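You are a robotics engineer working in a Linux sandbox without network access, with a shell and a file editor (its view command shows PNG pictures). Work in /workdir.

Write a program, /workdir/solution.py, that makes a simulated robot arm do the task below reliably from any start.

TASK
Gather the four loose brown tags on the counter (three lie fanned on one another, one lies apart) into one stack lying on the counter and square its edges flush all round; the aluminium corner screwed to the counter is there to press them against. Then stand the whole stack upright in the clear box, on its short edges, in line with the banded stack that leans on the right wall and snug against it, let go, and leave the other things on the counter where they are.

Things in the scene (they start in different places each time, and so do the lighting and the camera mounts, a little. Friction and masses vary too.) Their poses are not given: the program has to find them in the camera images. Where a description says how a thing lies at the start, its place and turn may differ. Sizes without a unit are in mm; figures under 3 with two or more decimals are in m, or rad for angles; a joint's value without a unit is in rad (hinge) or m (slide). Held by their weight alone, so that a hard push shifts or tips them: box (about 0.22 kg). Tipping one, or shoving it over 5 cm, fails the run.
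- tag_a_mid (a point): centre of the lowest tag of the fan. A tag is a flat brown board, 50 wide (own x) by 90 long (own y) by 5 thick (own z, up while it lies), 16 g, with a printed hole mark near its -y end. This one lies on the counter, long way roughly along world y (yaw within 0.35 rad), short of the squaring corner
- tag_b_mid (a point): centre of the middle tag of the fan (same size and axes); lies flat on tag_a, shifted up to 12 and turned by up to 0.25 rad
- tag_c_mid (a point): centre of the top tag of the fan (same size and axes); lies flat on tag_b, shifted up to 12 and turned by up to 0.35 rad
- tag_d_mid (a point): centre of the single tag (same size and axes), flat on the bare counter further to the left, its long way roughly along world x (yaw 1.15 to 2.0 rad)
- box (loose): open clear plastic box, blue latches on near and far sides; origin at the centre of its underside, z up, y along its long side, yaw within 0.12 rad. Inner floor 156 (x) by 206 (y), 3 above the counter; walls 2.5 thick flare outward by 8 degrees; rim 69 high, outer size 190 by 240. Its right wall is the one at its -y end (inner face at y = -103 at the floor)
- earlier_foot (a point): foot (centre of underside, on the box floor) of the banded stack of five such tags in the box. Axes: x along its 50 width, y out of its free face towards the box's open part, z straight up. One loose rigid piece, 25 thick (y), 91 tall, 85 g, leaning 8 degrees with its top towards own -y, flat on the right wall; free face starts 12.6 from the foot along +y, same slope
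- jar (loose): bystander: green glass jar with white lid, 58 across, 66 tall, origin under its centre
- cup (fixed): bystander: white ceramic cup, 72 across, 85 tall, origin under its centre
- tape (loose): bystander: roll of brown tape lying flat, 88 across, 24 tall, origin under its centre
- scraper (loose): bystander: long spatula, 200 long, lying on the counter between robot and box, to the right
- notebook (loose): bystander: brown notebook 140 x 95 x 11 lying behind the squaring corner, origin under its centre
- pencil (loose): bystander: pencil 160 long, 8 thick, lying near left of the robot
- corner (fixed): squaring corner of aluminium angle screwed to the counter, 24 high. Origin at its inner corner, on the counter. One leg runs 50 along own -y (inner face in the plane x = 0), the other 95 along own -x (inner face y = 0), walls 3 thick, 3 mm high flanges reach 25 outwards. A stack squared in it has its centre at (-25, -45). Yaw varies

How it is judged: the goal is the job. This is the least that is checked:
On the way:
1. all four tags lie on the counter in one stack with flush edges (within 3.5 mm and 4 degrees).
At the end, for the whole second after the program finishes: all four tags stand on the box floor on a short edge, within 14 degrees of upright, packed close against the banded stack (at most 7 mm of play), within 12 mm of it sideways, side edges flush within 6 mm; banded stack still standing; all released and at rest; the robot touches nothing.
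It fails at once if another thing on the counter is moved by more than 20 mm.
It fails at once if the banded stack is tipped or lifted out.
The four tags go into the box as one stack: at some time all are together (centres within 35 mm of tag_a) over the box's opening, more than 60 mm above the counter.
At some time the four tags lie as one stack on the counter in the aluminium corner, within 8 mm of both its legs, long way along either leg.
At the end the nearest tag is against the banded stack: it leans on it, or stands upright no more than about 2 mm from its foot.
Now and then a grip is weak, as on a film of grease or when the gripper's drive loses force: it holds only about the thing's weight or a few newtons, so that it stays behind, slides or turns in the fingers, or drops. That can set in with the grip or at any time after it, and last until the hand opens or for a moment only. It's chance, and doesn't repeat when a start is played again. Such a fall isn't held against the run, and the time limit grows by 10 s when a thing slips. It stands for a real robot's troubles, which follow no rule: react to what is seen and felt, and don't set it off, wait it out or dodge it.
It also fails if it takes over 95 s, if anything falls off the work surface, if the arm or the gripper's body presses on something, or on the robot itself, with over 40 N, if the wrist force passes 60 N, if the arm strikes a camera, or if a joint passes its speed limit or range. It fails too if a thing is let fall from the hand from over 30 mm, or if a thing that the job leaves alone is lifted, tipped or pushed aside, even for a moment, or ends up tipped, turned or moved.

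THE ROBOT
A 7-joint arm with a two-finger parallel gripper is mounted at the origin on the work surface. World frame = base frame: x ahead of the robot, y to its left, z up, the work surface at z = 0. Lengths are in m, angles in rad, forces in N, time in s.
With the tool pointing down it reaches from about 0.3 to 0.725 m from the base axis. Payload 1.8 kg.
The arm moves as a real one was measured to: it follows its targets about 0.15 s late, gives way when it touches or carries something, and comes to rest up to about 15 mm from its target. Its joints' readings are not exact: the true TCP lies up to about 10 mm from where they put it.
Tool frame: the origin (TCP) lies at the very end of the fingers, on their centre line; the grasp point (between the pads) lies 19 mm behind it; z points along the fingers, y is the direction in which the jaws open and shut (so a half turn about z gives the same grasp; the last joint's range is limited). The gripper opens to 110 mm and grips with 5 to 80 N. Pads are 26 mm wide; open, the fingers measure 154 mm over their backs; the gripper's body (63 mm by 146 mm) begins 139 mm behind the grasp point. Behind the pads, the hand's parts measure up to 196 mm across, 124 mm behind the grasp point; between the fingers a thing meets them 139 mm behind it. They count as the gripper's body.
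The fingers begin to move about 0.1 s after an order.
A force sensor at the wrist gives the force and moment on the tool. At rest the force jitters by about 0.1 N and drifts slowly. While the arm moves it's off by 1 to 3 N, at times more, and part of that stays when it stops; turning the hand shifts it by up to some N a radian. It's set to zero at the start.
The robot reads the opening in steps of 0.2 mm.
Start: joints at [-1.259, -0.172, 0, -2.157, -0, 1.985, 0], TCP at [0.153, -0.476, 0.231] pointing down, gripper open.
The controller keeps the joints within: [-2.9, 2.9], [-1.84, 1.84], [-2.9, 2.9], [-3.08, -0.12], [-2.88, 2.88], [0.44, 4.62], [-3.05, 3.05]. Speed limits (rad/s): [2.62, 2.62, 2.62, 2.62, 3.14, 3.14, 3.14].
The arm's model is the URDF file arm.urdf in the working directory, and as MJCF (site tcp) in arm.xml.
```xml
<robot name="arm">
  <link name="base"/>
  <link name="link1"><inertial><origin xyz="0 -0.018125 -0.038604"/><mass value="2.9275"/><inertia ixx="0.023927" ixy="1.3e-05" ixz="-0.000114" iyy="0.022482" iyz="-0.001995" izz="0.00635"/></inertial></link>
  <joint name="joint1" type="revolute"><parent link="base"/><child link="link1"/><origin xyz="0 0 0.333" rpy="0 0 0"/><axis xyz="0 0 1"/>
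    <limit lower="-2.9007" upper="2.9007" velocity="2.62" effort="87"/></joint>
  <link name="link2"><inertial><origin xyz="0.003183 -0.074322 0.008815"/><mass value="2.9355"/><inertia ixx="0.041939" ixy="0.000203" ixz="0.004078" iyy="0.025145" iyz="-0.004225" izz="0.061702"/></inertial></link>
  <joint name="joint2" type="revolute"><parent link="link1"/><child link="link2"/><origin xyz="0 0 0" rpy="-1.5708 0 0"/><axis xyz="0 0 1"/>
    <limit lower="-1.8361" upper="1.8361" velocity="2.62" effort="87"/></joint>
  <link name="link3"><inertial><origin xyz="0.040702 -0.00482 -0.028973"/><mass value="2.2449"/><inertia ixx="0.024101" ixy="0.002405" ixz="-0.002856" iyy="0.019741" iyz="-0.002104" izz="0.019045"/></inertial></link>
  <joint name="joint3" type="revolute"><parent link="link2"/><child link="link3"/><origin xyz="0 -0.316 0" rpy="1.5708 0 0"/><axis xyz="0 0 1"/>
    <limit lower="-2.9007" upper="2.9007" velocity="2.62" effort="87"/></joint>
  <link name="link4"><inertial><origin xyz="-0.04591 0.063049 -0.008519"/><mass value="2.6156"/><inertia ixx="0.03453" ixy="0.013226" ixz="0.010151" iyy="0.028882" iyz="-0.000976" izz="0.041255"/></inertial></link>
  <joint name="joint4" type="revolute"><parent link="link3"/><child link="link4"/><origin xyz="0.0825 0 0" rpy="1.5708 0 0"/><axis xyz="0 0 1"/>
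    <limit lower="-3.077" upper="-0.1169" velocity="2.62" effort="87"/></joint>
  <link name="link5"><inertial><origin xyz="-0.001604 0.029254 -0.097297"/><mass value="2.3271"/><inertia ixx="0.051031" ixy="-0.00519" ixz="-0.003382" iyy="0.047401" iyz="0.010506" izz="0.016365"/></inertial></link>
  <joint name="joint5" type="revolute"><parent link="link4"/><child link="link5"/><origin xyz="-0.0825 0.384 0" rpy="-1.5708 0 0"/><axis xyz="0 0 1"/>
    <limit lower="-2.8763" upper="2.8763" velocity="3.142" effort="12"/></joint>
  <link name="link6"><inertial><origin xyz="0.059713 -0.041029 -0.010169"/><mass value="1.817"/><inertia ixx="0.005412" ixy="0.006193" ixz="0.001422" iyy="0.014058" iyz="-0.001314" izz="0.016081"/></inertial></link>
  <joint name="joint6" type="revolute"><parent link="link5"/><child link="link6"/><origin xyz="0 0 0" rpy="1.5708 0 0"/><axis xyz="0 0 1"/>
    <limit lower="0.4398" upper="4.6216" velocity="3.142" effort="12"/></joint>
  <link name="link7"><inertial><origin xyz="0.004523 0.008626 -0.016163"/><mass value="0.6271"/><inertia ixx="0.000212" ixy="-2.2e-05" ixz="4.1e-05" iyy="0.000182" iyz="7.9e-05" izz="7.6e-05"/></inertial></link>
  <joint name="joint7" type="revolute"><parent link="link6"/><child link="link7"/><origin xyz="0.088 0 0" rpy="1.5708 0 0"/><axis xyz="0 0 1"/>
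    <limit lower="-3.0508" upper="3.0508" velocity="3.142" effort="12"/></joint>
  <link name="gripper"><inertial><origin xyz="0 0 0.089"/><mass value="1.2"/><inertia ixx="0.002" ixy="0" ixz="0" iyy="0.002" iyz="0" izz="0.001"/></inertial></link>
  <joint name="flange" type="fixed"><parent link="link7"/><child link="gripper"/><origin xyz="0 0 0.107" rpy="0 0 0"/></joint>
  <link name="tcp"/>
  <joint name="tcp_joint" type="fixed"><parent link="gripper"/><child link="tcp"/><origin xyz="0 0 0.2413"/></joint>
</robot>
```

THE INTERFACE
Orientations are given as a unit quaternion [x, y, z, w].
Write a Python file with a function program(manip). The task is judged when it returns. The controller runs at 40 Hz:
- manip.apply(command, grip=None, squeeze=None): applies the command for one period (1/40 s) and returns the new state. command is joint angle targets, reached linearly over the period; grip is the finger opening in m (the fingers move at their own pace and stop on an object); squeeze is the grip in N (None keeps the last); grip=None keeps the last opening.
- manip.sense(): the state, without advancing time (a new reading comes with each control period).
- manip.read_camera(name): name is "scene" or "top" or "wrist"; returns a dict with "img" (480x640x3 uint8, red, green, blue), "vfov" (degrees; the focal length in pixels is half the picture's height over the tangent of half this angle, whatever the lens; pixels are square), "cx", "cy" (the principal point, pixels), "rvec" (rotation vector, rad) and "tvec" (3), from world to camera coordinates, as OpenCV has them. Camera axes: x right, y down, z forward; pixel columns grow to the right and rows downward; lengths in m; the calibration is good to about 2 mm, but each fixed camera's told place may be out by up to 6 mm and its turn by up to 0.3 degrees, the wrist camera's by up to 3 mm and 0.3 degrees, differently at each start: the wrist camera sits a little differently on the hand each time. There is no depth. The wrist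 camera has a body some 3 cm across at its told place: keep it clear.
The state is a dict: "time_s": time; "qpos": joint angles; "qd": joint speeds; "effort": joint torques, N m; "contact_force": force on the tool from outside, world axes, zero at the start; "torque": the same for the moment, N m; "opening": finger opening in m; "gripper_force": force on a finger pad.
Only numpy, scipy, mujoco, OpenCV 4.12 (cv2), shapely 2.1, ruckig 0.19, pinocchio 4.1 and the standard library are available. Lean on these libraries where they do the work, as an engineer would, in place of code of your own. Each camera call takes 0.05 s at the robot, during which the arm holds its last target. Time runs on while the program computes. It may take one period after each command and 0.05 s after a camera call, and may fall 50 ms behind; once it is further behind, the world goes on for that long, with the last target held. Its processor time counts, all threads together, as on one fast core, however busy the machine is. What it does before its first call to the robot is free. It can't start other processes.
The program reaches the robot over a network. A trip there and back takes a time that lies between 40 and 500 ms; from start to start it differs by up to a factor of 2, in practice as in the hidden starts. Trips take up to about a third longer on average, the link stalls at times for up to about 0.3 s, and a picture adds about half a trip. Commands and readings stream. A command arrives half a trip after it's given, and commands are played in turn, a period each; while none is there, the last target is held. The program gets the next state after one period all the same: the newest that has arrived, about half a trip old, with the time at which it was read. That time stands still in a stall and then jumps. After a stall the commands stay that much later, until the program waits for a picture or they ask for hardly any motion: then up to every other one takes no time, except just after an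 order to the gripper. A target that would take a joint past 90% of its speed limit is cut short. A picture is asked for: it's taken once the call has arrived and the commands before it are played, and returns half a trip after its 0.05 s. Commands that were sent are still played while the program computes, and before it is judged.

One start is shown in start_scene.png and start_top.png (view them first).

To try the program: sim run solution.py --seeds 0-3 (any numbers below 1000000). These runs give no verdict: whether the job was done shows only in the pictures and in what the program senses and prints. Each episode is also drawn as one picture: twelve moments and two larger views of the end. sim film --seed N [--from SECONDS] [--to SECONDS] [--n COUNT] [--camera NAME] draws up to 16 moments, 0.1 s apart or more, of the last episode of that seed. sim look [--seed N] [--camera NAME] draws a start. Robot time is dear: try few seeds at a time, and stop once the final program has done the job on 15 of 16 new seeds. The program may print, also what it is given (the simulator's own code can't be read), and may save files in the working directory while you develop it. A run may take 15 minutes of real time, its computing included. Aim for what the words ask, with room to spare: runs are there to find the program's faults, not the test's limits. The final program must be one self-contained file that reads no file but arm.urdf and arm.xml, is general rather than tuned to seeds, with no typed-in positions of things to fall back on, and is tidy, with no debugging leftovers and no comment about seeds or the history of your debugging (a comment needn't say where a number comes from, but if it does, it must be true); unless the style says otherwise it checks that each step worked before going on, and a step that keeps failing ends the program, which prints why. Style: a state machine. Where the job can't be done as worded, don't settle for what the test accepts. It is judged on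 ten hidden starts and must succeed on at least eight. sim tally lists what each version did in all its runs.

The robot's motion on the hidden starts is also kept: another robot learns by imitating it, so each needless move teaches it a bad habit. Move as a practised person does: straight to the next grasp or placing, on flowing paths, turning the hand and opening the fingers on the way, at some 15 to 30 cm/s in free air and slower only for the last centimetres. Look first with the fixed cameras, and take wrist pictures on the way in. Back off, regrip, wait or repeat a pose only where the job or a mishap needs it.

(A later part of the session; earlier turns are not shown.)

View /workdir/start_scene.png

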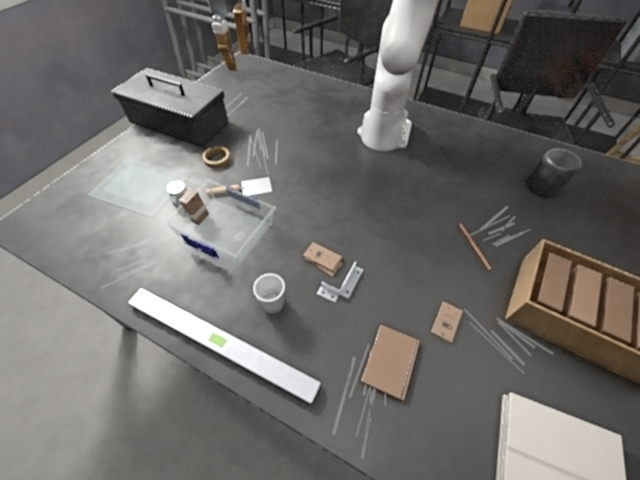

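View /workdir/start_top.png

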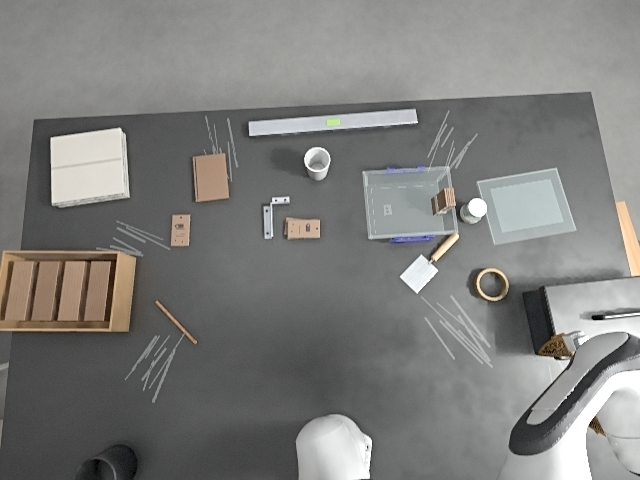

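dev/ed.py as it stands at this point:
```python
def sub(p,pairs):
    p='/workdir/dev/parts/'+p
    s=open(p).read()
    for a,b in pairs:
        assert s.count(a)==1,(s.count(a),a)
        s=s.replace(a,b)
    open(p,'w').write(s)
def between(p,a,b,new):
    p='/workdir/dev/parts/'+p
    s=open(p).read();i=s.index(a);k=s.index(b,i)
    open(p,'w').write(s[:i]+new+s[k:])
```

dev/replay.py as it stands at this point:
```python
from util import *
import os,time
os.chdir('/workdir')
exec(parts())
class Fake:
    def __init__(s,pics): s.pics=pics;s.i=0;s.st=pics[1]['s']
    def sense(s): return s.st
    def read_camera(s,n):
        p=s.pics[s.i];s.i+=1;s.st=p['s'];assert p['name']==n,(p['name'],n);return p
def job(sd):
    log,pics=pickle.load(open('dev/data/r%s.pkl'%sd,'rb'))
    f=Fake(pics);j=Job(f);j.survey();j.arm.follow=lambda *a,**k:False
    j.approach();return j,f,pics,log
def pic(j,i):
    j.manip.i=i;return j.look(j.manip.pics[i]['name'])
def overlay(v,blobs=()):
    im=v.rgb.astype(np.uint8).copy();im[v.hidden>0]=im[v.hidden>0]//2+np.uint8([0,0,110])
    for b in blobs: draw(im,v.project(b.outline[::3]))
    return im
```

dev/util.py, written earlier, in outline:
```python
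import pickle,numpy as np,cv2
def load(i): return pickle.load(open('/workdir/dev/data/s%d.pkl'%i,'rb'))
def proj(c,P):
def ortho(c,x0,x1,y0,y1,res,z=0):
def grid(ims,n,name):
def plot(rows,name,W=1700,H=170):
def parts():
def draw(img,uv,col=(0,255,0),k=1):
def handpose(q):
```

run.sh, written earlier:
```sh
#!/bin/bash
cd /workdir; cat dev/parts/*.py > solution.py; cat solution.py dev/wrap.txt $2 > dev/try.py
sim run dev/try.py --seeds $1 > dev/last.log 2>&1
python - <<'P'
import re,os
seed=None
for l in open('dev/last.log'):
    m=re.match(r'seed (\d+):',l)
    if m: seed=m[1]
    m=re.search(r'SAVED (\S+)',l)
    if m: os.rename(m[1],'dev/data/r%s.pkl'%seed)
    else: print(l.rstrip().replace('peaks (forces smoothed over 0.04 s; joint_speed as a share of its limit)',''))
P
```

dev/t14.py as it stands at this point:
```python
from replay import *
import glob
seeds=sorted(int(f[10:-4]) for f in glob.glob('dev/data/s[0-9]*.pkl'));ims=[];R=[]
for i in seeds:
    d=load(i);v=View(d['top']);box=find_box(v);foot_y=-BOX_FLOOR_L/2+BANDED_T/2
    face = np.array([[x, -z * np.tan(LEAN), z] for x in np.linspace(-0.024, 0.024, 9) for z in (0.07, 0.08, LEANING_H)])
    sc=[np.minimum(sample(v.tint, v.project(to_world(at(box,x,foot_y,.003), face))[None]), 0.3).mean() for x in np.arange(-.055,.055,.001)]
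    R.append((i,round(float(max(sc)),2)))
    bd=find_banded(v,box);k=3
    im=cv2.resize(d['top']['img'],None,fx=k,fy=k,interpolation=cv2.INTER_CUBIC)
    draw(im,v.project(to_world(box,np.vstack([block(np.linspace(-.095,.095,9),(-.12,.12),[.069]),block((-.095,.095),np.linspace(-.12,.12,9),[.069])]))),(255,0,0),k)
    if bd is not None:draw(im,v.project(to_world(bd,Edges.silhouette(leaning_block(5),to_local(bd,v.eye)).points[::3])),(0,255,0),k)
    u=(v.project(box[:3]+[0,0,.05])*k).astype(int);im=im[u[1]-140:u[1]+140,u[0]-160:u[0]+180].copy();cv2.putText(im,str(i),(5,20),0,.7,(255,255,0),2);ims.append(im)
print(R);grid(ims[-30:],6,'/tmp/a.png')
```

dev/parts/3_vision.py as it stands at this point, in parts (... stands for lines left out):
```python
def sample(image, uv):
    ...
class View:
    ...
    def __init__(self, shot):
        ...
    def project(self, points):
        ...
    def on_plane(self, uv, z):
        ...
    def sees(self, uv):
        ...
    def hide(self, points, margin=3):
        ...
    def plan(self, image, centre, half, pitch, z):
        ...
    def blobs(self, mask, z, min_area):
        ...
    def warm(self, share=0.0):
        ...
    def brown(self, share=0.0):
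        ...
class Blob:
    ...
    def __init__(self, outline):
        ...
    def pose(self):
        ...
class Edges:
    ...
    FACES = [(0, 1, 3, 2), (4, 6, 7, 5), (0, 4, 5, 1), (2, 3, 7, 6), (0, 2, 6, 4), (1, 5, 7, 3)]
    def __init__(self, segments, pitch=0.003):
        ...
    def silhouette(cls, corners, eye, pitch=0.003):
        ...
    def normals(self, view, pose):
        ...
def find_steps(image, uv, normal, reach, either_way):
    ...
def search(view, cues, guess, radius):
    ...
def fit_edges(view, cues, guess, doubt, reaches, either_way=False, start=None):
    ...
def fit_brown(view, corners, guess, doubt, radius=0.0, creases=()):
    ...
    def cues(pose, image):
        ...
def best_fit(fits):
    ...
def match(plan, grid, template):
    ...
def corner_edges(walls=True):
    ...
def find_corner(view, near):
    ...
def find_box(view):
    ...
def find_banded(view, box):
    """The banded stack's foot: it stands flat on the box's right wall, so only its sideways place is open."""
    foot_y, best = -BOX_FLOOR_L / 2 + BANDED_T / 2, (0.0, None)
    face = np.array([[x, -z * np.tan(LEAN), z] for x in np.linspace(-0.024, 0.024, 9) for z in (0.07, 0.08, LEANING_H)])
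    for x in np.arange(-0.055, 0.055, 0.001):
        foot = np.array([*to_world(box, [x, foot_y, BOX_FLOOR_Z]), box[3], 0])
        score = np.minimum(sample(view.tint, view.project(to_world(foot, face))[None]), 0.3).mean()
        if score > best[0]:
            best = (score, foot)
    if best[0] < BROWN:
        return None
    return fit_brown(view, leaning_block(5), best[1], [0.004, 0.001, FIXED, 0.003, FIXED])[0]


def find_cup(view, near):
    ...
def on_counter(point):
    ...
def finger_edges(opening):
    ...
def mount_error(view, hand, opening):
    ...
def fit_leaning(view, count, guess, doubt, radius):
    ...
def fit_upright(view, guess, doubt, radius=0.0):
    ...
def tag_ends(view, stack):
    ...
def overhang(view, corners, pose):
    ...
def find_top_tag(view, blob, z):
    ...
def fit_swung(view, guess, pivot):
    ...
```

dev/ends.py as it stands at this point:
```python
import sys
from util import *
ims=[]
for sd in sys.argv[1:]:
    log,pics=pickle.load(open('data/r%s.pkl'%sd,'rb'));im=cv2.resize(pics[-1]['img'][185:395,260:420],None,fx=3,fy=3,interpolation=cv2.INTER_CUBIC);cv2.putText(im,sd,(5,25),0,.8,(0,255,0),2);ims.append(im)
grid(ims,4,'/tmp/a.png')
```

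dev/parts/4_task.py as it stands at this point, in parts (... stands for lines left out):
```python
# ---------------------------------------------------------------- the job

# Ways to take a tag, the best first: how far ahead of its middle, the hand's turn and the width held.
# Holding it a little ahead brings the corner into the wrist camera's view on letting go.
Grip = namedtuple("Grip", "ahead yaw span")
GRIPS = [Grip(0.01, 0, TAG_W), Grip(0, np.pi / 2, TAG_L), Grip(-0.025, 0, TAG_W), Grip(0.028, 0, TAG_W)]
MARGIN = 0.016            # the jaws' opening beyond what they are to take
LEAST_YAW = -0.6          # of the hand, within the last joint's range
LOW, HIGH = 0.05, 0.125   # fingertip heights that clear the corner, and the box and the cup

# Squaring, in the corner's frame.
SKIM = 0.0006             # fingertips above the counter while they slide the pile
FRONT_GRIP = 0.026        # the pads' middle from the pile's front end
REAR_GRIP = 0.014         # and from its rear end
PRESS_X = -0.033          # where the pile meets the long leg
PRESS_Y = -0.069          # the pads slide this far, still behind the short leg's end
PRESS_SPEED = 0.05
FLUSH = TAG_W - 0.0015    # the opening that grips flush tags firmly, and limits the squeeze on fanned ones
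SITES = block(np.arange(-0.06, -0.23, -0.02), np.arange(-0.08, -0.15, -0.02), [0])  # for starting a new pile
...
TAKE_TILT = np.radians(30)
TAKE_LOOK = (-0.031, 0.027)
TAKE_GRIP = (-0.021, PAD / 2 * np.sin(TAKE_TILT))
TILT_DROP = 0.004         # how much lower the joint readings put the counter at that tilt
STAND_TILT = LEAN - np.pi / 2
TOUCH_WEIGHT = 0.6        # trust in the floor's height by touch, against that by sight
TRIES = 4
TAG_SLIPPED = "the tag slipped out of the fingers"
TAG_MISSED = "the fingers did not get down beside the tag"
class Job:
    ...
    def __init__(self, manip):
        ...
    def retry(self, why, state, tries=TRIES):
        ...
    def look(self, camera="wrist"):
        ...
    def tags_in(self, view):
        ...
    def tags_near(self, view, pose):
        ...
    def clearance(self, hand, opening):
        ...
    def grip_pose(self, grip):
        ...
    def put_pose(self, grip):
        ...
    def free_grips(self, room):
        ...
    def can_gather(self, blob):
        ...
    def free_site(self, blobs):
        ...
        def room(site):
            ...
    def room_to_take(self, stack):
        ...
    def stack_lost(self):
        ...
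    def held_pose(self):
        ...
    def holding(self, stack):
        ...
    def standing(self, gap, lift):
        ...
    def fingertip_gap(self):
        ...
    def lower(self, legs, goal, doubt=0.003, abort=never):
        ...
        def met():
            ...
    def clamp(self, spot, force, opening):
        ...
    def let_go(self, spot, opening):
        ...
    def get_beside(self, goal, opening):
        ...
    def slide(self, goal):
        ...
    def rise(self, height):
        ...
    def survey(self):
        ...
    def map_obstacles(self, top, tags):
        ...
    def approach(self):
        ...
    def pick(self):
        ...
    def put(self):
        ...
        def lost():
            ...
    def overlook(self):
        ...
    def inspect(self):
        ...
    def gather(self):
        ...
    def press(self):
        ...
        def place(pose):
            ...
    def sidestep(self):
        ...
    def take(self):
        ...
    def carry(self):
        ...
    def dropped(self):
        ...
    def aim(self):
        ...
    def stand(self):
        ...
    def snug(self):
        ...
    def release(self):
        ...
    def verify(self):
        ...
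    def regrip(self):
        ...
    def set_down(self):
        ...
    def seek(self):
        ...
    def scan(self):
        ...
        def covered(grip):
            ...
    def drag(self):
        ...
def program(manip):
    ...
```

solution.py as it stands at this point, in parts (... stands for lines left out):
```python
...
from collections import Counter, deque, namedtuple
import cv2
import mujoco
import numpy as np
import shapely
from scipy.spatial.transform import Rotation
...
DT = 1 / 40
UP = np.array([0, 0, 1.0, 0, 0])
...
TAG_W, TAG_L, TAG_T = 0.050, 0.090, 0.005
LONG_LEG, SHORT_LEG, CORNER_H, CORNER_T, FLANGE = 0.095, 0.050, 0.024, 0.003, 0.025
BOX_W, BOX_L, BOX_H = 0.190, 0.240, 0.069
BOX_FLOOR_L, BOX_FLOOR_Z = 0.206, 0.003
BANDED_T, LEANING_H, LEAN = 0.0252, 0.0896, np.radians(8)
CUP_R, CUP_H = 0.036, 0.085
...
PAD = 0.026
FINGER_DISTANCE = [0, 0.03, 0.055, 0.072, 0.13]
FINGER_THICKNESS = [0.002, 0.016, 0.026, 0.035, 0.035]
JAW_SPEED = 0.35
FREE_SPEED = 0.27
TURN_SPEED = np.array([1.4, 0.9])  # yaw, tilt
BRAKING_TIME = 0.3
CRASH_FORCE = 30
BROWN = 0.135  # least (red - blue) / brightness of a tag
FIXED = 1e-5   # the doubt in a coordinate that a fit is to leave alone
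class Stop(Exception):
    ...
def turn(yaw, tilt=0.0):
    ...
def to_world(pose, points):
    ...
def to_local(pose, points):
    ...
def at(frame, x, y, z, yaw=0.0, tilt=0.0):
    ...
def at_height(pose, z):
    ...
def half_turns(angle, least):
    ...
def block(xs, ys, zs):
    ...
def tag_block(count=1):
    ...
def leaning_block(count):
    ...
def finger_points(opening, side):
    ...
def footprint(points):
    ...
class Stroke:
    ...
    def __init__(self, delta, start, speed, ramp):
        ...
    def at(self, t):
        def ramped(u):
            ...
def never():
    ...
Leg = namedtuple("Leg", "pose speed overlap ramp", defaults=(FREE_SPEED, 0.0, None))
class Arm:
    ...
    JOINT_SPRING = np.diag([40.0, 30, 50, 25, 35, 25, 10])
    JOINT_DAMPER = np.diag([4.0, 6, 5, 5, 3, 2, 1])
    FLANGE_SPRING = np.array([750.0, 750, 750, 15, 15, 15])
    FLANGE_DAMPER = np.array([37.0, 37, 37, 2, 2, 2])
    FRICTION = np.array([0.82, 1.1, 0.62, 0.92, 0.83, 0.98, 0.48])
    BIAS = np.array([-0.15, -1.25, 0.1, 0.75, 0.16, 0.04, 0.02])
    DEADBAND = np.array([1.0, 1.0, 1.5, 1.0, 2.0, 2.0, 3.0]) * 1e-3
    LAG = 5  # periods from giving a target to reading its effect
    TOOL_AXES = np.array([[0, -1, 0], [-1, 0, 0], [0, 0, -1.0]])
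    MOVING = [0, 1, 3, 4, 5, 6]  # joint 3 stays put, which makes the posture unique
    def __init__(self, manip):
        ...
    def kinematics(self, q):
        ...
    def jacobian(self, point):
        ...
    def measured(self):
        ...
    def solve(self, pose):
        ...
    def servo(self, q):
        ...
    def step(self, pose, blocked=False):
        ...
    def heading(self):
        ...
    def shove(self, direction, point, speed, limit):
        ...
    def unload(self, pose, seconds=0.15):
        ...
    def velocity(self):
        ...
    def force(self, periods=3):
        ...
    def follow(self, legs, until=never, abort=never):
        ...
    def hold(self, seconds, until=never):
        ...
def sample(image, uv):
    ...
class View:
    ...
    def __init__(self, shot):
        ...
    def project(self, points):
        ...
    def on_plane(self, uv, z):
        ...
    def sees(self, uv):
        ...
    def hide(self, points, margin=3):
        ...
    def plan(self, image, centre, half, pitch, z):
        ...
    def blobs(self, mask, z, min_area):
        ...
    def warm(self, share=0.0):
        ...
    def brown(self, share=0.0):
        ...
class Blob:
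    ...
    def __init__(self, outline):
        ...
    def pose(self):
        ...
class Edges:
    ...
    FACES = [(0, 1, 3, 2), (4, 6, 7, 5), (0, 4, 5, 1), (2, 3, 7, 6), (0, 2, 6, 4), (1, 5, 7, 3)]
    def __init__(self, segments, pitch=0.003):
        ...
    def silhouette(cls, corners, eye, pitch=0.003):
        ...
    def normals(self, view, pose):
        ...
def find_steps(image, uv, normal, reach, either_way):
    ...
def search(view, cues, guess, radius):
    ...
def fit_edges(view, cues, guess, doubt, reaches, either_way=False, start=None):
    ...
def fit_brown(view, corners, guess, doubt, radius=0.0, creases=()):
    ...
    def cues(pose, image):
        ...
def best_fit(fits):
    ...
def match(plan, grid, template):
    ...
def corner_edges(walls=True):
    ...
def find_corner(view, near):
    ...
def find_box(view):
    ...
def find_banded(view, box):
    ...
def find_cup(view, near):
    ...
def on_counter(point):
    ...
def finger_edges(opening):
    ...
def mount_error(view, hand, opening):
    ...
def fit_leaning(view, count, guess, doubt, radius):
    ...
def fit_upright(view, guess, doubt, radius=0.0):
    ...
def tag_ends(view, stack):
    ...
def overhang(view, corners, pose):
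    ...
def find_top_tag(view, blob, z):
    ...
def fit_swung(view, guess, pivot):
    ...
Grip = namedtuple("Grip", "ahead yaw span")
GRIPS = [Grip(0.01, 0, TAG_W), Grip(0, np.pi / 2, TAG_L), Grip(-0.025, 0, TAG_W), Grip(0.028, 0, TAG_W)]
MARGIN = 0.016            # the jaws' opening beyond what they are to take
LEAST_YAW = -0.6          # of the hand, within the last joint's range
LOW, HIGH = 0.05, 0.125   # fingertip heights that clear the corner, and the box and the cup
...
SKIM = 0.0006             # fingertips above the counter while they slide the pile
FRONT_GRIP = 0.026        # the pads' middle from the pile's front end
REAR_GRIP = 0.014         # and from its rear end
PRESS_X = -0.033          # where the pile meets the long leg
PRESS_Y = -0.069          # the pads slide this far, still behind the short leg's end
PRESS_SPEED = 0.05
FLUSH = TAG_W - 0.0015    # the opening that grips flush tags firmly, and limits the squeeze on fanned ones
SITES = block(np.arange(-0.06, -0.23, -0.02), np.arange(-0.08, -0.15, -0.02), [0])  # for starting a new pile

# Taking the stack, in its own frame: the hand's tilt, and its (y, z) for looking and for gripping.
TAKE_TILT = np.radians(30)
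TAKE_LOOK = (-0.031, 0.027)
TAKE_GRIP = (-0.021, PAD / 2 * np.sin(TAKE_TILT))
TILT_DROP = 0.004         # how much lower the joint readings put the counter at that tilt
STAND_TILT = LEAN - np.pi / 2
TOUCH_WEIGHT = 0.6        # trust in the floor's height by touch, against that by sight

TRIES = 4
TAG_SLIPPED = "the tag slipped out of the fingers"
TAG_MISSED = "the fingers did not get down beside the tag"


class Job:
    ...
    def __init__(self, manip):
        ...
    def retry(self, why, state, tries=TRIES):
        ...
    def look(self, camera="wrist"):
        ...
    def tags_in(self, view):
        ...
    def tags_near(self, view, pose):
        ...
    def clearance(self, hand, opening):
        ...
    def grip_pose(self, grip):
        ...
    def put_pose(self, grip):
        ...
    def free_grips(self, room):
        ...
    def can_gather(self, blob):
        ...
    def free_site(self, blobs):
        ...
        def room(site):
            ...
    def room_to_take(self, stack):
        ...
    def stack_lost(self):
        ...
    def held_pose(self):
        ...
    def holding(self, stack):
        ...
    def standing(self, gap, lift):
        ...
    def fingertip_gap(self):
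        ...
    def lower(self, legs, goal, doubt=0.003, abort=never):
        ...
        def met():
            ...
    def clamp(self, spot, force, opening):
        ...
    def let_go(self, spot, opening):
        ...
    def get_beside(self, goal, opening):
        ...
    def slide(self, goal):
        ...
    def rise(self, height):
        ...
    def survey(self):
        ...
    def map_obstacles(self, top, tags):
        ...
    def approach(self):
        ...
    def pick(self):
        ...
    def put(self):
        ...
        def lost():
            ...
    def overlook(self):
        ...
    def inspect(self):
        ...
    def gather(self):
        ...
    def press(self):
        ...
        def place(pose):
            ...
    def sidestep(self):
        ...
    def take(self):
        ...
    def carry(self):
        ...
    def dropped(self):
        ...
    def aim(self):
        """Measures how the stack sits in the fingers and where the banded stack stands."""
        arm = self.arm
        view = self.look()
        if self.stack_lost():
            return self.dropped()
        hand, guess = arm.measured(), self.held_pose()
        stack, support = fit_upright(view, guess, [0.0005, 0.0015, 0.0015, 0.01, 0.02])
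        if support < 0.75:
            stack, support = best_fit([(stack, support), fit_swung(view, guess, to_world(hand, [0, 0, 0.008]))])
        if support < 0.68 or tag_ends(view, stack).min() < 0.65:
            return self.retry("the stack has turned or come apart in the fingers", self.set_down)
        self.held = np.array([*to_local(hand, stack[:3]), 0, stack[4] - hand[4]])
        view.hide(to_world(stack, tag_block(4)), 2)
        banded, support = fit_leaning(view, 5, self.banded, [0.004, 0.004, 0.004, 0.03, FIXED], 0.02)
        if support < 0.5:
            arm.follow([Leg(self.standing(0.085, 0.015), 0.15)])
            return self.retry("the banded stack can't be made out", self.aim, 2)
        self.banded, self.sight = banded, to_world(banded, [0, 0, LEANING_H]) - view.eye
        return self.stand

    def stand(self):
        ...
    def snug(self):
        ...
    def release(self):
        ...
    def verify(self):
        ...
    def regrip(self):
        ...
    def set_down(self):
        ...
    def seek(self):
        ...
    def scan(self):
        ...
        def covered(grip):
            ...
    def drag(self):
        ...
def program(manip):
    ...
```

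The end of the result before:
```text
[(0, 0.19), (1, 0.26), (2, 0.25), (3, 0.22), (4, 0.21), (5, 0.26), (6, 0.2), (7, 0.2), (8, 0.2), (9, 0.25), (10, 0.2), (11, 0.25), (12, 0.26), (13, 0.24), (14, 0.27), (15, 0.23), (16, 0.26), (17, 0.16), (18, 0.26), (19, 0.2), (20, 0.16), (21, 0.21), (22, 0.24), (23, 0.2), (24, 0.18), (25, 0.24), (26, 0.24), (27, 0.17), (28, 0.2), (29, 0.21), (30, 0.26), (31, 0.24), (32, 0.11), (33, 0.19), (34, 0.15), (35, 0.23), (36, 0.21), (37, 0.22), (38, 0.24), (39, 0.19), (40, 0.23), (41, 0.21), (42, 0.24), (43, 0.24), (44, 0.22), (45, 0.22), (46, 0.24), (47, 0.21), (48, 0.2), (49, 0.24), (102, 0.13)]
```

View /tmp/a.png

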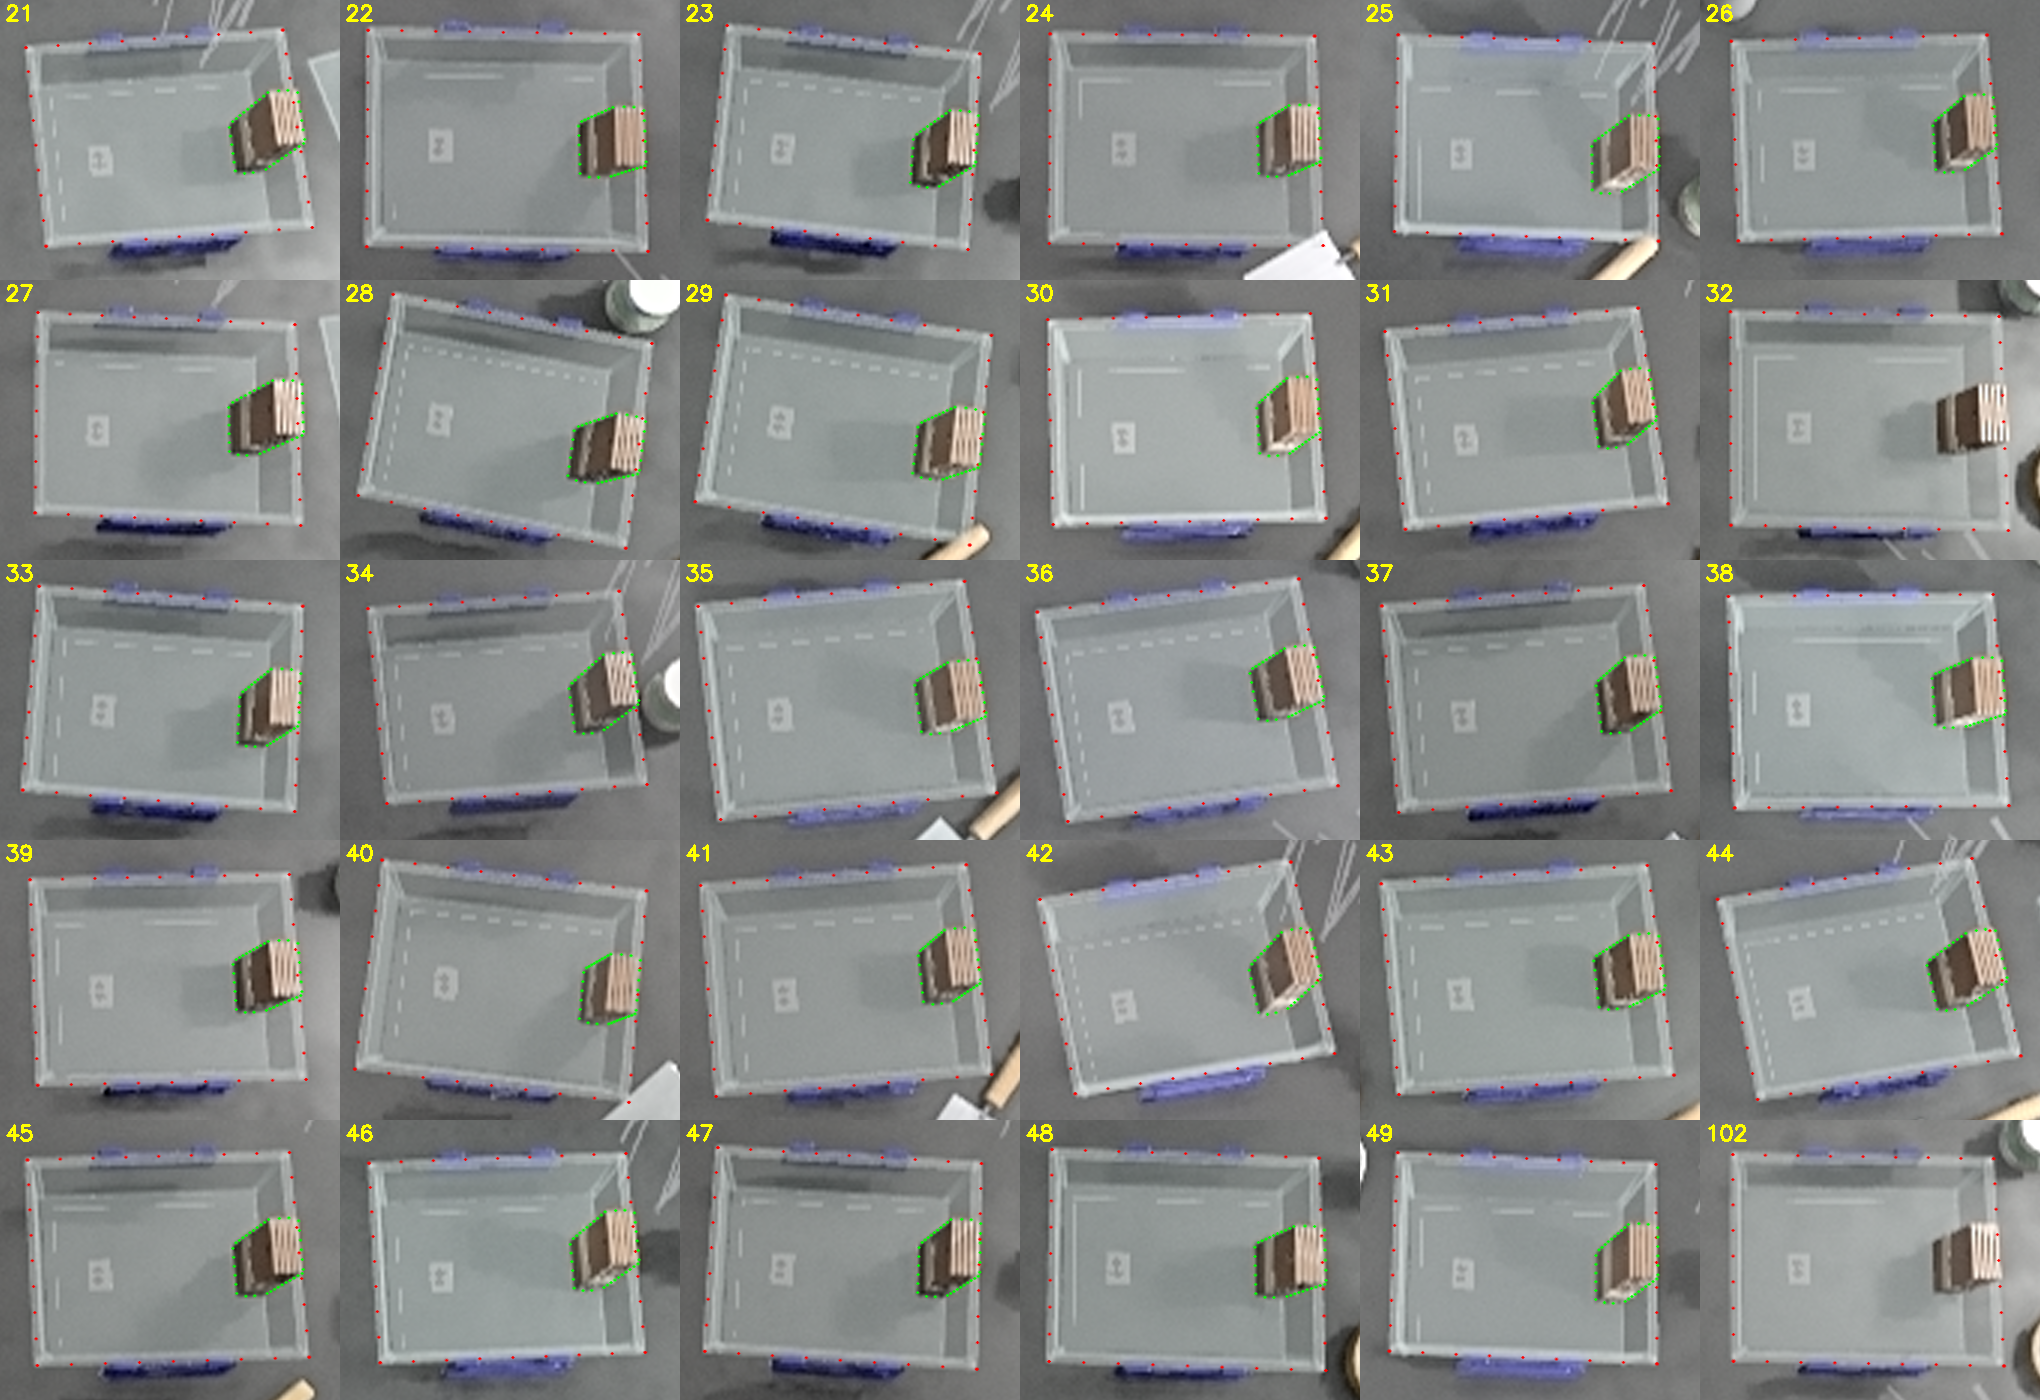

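```bash
cd /workdir/dev; python - <<'P'
from ed import *
sub('3_vision.py',[('''    face = np.array([[x, -z * np.tan(LEAN), z] for x in np.linspace(-0.024, 0.024, 9) for z in (0.07, 0.08, LEANING_H)])
''','''    face = block(np.linspace(-0.024, 0.024, 9), [BANDED_T / 2], np.linspace(0.035, LEANING_H, 5))
    face[:, 1] -= face[:, 2] * np.tan(LEAN)
'''),('if best[0] < BROWN:','if best[0] < BROWN / 2:')])
s=open('t14.py').read()
import re
s=re.sub(r"    face = .*\n","    face = block(np.linspace(-0.024, 0.024, 9), [BANDED_T / 2], np.linspace(0.035, LEANING_H, 5));face[:, 1] -= face[:, 2] * np.tan(LEAN)\n",s)
open('t14.py','w').write(s)
P
python t14.py; cat > t15.py <<'P'
from replay import *
import glob
seeds=sorted(int(f[10:-4]) for f in glob.glob('dev/data/s[0-9]*.pkl'));R=[]
for i in seeds:
    d=load(i);st=d['s'];pics=[dict(d['top'],name='top',s=st),dict(d['wrist'],name='wrist',s=st)]
    j=Job(Fake(pics));n=j.survey();assert n.__name__=='approach',i
    v=View(d['top']);P=block(np.linspace(-.018,.018,5),np.linspace(-.038,.038,9),[.005]);r=[i]
    for p in (j.tag,j.pile):
        uv=v.project(to_world(p,P))[None];r+=[np.median(sample(v.tint,uv)),np.median(sample(v.warmth,uv))]
    bl=sorted([b for b in v.blobs(v.brown(),TAG_T,.0008) if min(np.linalg.norm(b.centre-p[:2]) for p in (j.tag,j.pile))<.02],key=lambda b:b.centre[1])
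    r+=[bl[0].area,bl[0].width,bl[0].length,bl[1].area,bl[1].width]
    mask = cv2.morphologyEx((v.tint < -0.08).astype(np.uint8), cv2.MORPH_CLOSE, np.ones((5, 15)))
    la=sorted([b for b in v.blobs(mask, BOX_H - 0.01, 1e-4) if np.linalg.norm(b.centre-j.box[:2])<.13],key=lambda b:-b.area)[:2]
    r+=[min(b.area for b in la),min(b.length for b in la),max(b.length for b in la),abs(la[0].centre[0]-la[1].centre[0]),to_local(j.box,j.banded[:3])[0]]
    w=View(d['wrist']);h=j.arm.measured();e=finger_edges(st['opening']);dd=[0.003, 0.003, 0.003, FIXED, FIXED]
    s1=fit_edges(w,[(e,np.minimum(w.tint,.4))],h,dd,(14,6))[0];r+=[fit_edges(w,[(e,w.warmth)],s1,dd,(3,2))[1]]
    R.append(r)
R=np.array(R,float)
for k,n in enumerate('tag_tint tag_w fan_tint fan_w fanA fanW fanL tagA tagW latchA latchLmin latchLmax latchD bx mountsup'.split()): print(n,np.percentile(R[:,k+1],[0,10,50,90,100]),int(R[R[:,k+1].argmin(),0]),int(R[R[:,k+1].argmax(),0]))
for sd in (11,12,1,2,3,5,8,9,10):
    j,f,pics,log=job(sd)
    for i,p in enumerate(pics):
        if p['name']=='wrist' and abs(handpose(p['s']['qpos'])[0][4]+.91)<.08 and p['s']['opening']<.05:
            v=pic(j,i);hand=j.arm.measured();h=np.array([0,*(-np.array([0,TAKE_GRIP[0]-.002,TAKE_GRIP[1]-.001])@turn(0,TAKE_TILT))[1:],0,-TAKE_TILT]);g=at(hand,*h)
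            s,su=best_fit([fit_upright(v,g,[0.0005, 0.0015, 0.0015, 0.01, 0.02]),fit_swung(v,g,to_world(hand,[0,0,.008]))]);print(sd,round(su,2),tag_ends(v,s))
P
python t15.py | grep -v " tag \["
```

```text
[(0, 0.23), (1, 0.24), (2, 0.21), (3, 0.24), (4, 0.21), (5, 0.24), (6, 0.17), (7, 0.24), (8, 0.25), (9, 0.24), (10, 0.21), (11, 0.21), (12, 0.23), (13, 0.21), (14, 0.25), (15, 0.16), (16, 0.23), (17, 0.17), (18, 0.24), (19, 0.22), (20, 0.14), (21, 0.23), (22, 0.24), (23, 0.23), (24, 0.19), (25, 0.19), (26, 0.21), (27, 0.22), (28, 0.22), (29, 0.24), (30, 0.23), (31, 0.24), (32, 0.22), (33, 0.22), (34, 0.14), (35, 0.2), (36, 0.2), (37, 0.24), (38, 0.21), (39, 0.22), (40, 0.18), (41, 0.2), (42, 0.19), (43, 0.24), (44, 0.24), (45, 0.25), (46, 0.24), (47, 0.21), (48, 0.23), (49, 0.21), (102, 0.17)]
tag_tint [0.2135 0.2325 0.2516 0.2689 0.2894] 0 24
tag_w [34.3077 37.3658 40.2542 44.4827 49.915 ] 37 1
fan_tint [0.233  0.2354 0.2503 0.2628 0.2706] 41 27
fan_w [36.4259 40.1614 43.4762 46.1926 51.4484] 34 12
fanA [0.0046 0.0052 0.0054 0.0058 0.0063] 25 102
fanW [0.057  0.0602 0.0633 0.0671 0.0718] 25 10
fanL [0.0924 0.0962 0.1005 0.1064 0.1109] 25 102
tagA [0.0041 0.0043 0.0044 0.0047 0.005 ] 37 1
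tagW [0.0506 0.0517 0.0533 0.0553 0.0572] 0 21
latchA [0.0015 0.0018 0.0024 0.0032 0.0034] 102 25
latchLmin [0.1117 0.115  0.1177 0.1231 0.1258] 6 9
latchLmax [0.1168 0.1202 0.1235 0.127  0.1285] 40 13
latchD [0.195  0.1972 0.1984 0.1998 0.2004] 40 3
bx [-0.0091 -0.006   0.0011  0.007   0.0092] 3 6
mountsup [0.8462 0.8654 0.9904 1.     1.    ] 0 6
11 0.91 [0.8641 1.0961 1.0113 0.9887]
12 0.91 [0.965 0.987 1.107 1.013]
1 1.0 [0.979  0.9957 1.0786 1.0043]
1 0.89 [1.0393 0.6934 0.9945 1.0055]
2 0.97 [0.9502 0.9989 1.0011 1.0511]
2 0.83 [0.9629 1.0195 0.9805 1.0404]
3 0.86 [1.1279 0.8721 0.8271 1.2206]
3 0.87 [1.039  1.0512 0.9476 0.961 ]
5 0.89 [1.0282 0.9566 1.049  0.9718]
8 0.99 [0.9444 1.0408 0.9592 1.3259]
9 1.0 [0.9328 0.9892 1.0108 1.0381]
10 0.84 [0.9938 1.0062 0.9384 1.1312]
```

```bash
cd /workdir; sed -i 's/^LEAST_YAW = -0.6          #/LEAST_YAW = -0.45         #/' dev/parts/4_task.py; dev/run.sh 25,32,102 | cut -c1-170 | grep -v "corner \[\|pile \[\| room\|carried\|^ *[0-9.]* [a-z_]*$"; cd dev; python ends.py 25 32 102; python - <<'P'
from util import *
for sd in (25,32,102,18,7):
    log,_=pickle.load(open('data/r%s.pkl'%sd,'rb'));q=np.array([l[1]['qpos'] for l in log]);print(sd,q.min(0).round(2),q.max(0).round(2))
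P
```

View /tmp/a.png

```text
seed 25: ran (26.37 s, 0.1 s of it while the program computed)
  : {'wrist_N': 8.93, 'joint_speed': 0.33}
  printed:
      4.6    tag [ 0.0164 -0.0003  0.0028  0.0053 -0.    ] 1.0 Grip(ahead=0.01, yaw=0, span=0.05)
      5.7    hit -0.000862980261778661
      9.0    hit 0.00016991771526023158
     10.3    hit 0.0003902332204434363
     13.6    pressed [-0.0465 -0.0709  0.0004] 0.049552 [-1.8442 -8.4323  2.3003]
     14.4    slid [-0.0254 -0.0704  0.0008] 0.048737 [-3.0581 -1.2179  2.6762]
     14.7    stack [ 0.0001 -0.0006  0.    ] -0.012413444931372364 0.8 0.00046297355940884806
     14.7    sidestep [-0.035 -0.001  0.   ]
     17.1    take [ 0.0009 -0.0019 -0.0035] 0.010202990538220671 0.8461538461538461
     18.2    hit -0.0014451086140583385
     21.6    held [-0.      0.0025 -0.0004] [ 0.016  -0.0092] 0.8157894736842105 [0.9798 0.9939 1.0914 1.0061] 0.047922 29.97154490912023
     21.6    banded [-0.001  -0.0058  0.0002  0.0113  0.    ] 0.8846153846153846
     23.3    hit -0.0021753595318857455
     24.9    end [ 0.0035 -0.0008  0.0001] [0.0036 0.0002 0.0003] 0.9069767441860465 [-0.0018 -0.     -0.0007  0.0033 -0.    ]
     24.9 Done: the stack's foot is -0.8 mm from the banded one and 3.5 mm out of line.
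seed 32: ran (26.26 s, 0.14 s of it while the program computed)
  : {'wrist_N': 9.07, 'joint_speed': 0.49}
  printed:
      4.6    tag [ 0.0097 -0.0133  0.0022  0.0042 -0.    ] 1.0 Grip(ahead=0.01, yaw=0, span=0.05)
      5.8    hit -6.646177723861361e-05
      9.0    hit -0.0008362250472353366
     10.4    hit -0.0006623611458312882
     13.7    pressed [-0.0347 -0.0727  0.0003] 0.049552 [-1.97   -8.7049  1.119 ]
     14.3    slid [-0.0276 -0.0704  0.0013] 0.048737 [-1.5956 -2.3003 -0.2046]
     14.5    stack [ 0.0001 -0.001  -0.0019] -0.014841820268361637 0.8556701030927835 0.0
     14.5    sidestep [-0.008 -0.001  0.   ]
     16.7    take [-0.0009 -0.004  -0.0028] 0.004663861261423617 0.8365384615384616
     18.0    hit -0.003764592774835613
     21.4    held [-0.0016  0.0016  0.0005] [ 0.0179 -0.0242] 0.8771929824561403 [1.0073 1.0426 0.8646 0.9927] 0.047596 29.938287396789747
     21.4    banded [-0.0015  0.0011 -0.0041  0.0077  0.    ] 0.7938144329896907
     23.1    hit 0.0008415769010436114
     24.6    end [ 0.0039  0.0017 -0.0001] [ 0.0041  0.001  -0.0002] 0.8372093023255814 [-0.0013  0.0001  0.0008  0.0082  0.    ]
     24.6 Done: the stack's foot is 1.7 mm from the banded one and 3.9 mm out of line.
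seed 102: ran (25.67 s, 0.1 s of it while the program computed)
  : {'wrist_N': 8.66, 'joint_speed': 0.45}
  printed:
      4.6    tag [ 0.0036 -0.0076  0.0016  0.015  -0.    ] 1.0 Grip(ahead=0.01, yaw=0, span=0.05)
      5.8    hit 0.00022102881228519057
      8.7    hit -5.722589113937859e-06
      9.9    hit -0.0002722841336825223
     13.5    pressed [-0.036  -0.0738  0.0007] 0.049552 [-1.8445 -8.041   1.3763]
     14.2    slid [-0.0265 -0.0687  0.001 ] 0.048737 [-0.0693  0.1914 -0.8369]
     14.5    stack [ 0.0002 -0.0001  0.    ] -0.005111273429955335 0.9230769230769231 0.0
     14.5    sidestep [-0.011 -0.001  0.   ]
     16.7    take [ 0.001  -0.0034 -0.0026] 0.0033665511517343705 0.8653846153846154
     17.8    hit -0.0018320442333428309
     21.2    held [-0.0001 -0.0011  0.001 ] [ 0.0151 -0.0297] 0.8392857142857143 [0.9395 1.0261 0.9739 1.0628] 0.047922 29.976288916698792
     21.2    banded [-0.0024  0.001  -0.0032  0.0071  0.    ] 0.9361702127659575
     22.6    hit 0.002506981933310809
     24.1    end [ 0.0023 -0.0004  0.    ] [ 0.0025 -0.0003  0.    ] 0.9224806201550387 [-0.0015 -0.0007 -0.0018  0.0026 -0.    ]
     24.1 Done: the stack's foot is -0.4 mm from the banded one and 2.3 mm out of line.
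seed 25 drawn, picture: /workdir/pics/film_98_25.png
seed 32 drawn, picture: /workdir/pics/film_98_32.png
seed 102 drawn, picture: /workdir/pics/film_98_102.png
25 [-1.26 -0.68 -0.   -2.69 -1.13  1.91 -0.  ] [ 0.63  0.72  0.   -1.55  0.57  2.33  2.2 ]
32 [-1.26 -0.61 -0.   -2.64 -1.31  1.99 -0.  ] [ 0.57  0.75  0.   -1.44  0.75  2.6   2.42]
102 [-1.26 -0.77 -0.   -2.75 -1.28  1.98 -0.  ] [ 0.71  0.6  -0.   -1.68  0.74  2.46  2.4 ]
18 [-1.26 -0.93 -0.01 -2.86 -1.14  1.93 -1.08] [ 0.7   0.52  0.   -1.76  0.75  2.59  2.3 ]
7 [-1.26 -0.82 -0.01 -2.78 -1.17  1.95 -0.06] [ 0.76  0.6   0.   -1.69  0.85  2.47  2.36]
```

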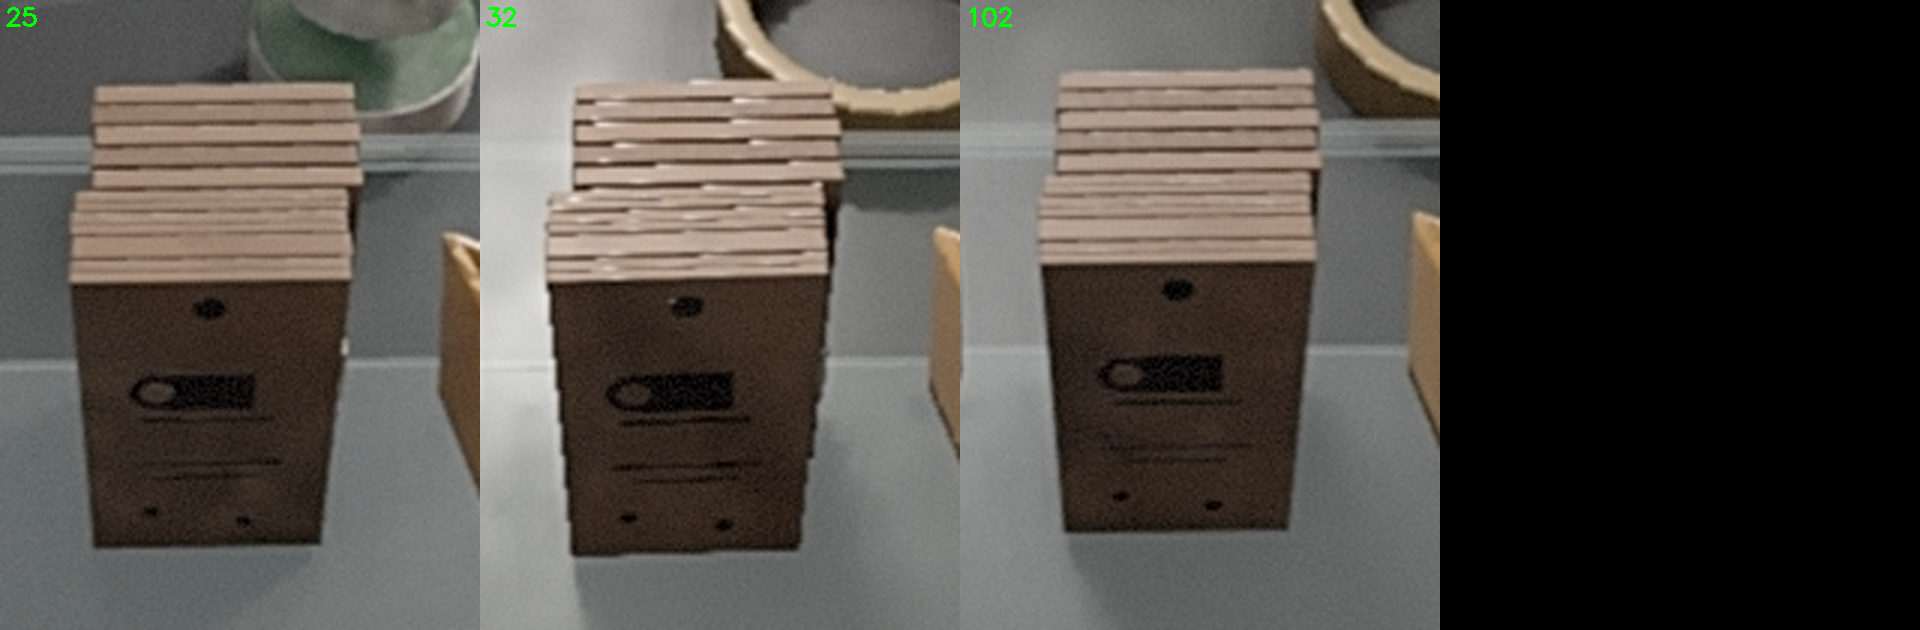

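```bash
cd /workdir/dev; python - <<'P'
from ed import *
sub('4_task.py',[('''        self.banded, self.sight = banded, to_world(banded, [0, 0, LEANING_H]) - view.eye
''','''        self.banded, self.sight = at(banded, -SIDE_DRIFT, 0, 0), to_world(banded, [0, 0, LEANING_H]) - view.eye
'''),('TOUCH_WEIGHT = 0.6 ','SIDE_DRIFT = 0.0025       # how far the stack ends up to the side of where it is aimed\nTOUCH_WEIGHT = 0.6 ')])
P
cd ..; cat dev/parts/*.py | grep -v "#dbg" > solution.py; awk 'length>120' solution.py; md5sum solution.py; sim run solution.py --seeds 200-203
```

```text
44a0c5883c06841b1ac24f1660bdee76  solution.py
seed 200: ran (24.41 s)
  peaks (forces smoothed over 0.04 s; joint_speed as a share of its limit): {'wrist_N': 8.14, 'joint_speed': 0.53}
  printed:
    Done: the stack's foot is 0.2 mm from the banded one and 0.3 mm out of line.
seed 201: ran (28.04 s)
  peaks (forces smoothed over 0.04 s; joint_speed as a share of its limit): {'wrist_N': 9.97, 'joint_speed': 0.55}
  printed:
    Done: the stack's foot is 0.7 mm from the banded one and 0.6 mm out of line.
seed 202: ran (30.74 s, 0.06 s of it while the program computed)
  peaks (forces smoothed over 0.04 s; joint_speed as a share of its limit): {'wrist_N': 11.75, 'joint_speed': 0.55}
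  printed:
    the stack is not four flush tags in the corner; going on with 'gather'
    the pile lay too close to something to be patted; going on with 'inspect'
    Stopped: a tag is missing from the stack in the box
seed 203: ran (24.82 s)
  peaks (forces smoothed over 0.04 s; joint_speed as a share of its limit): {'wrist_N': 9.41, 'joint_speed': 0.45}
  printed:
    Done: the stack's foot is 3.2 mm from the banded one and 1.6 mm out of line.
seed 200 drawn, picture: /workdir/pics/film_102_200.png
seed 201 drawn, picture: /workdir/pics/film_102_201.png
seed 202 drawn, picture: /workdir/pics/film_102_202.png
seed 203 drawn, picture: /workdir/pics/film_102_203.png
4 run
```

View /workdir/pics/film_102_202.png

```bash
cd /workdir; sim film --seed 202 --from 24 --to 30.7 --n 12 --camera wrist
```

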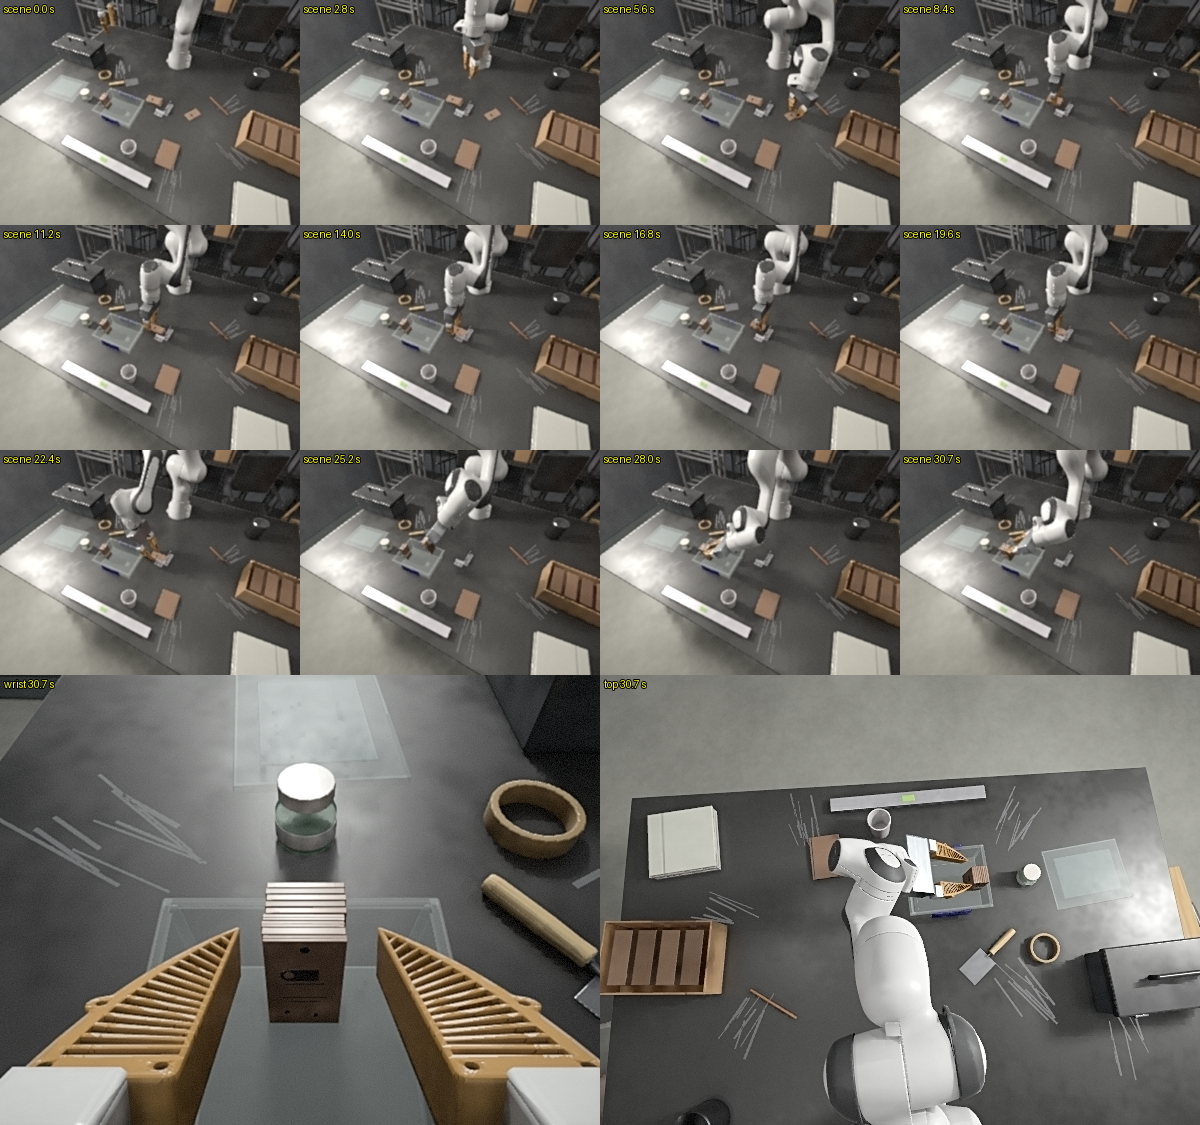

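```text
picture: /workdir/pics/part_2_202.png
```

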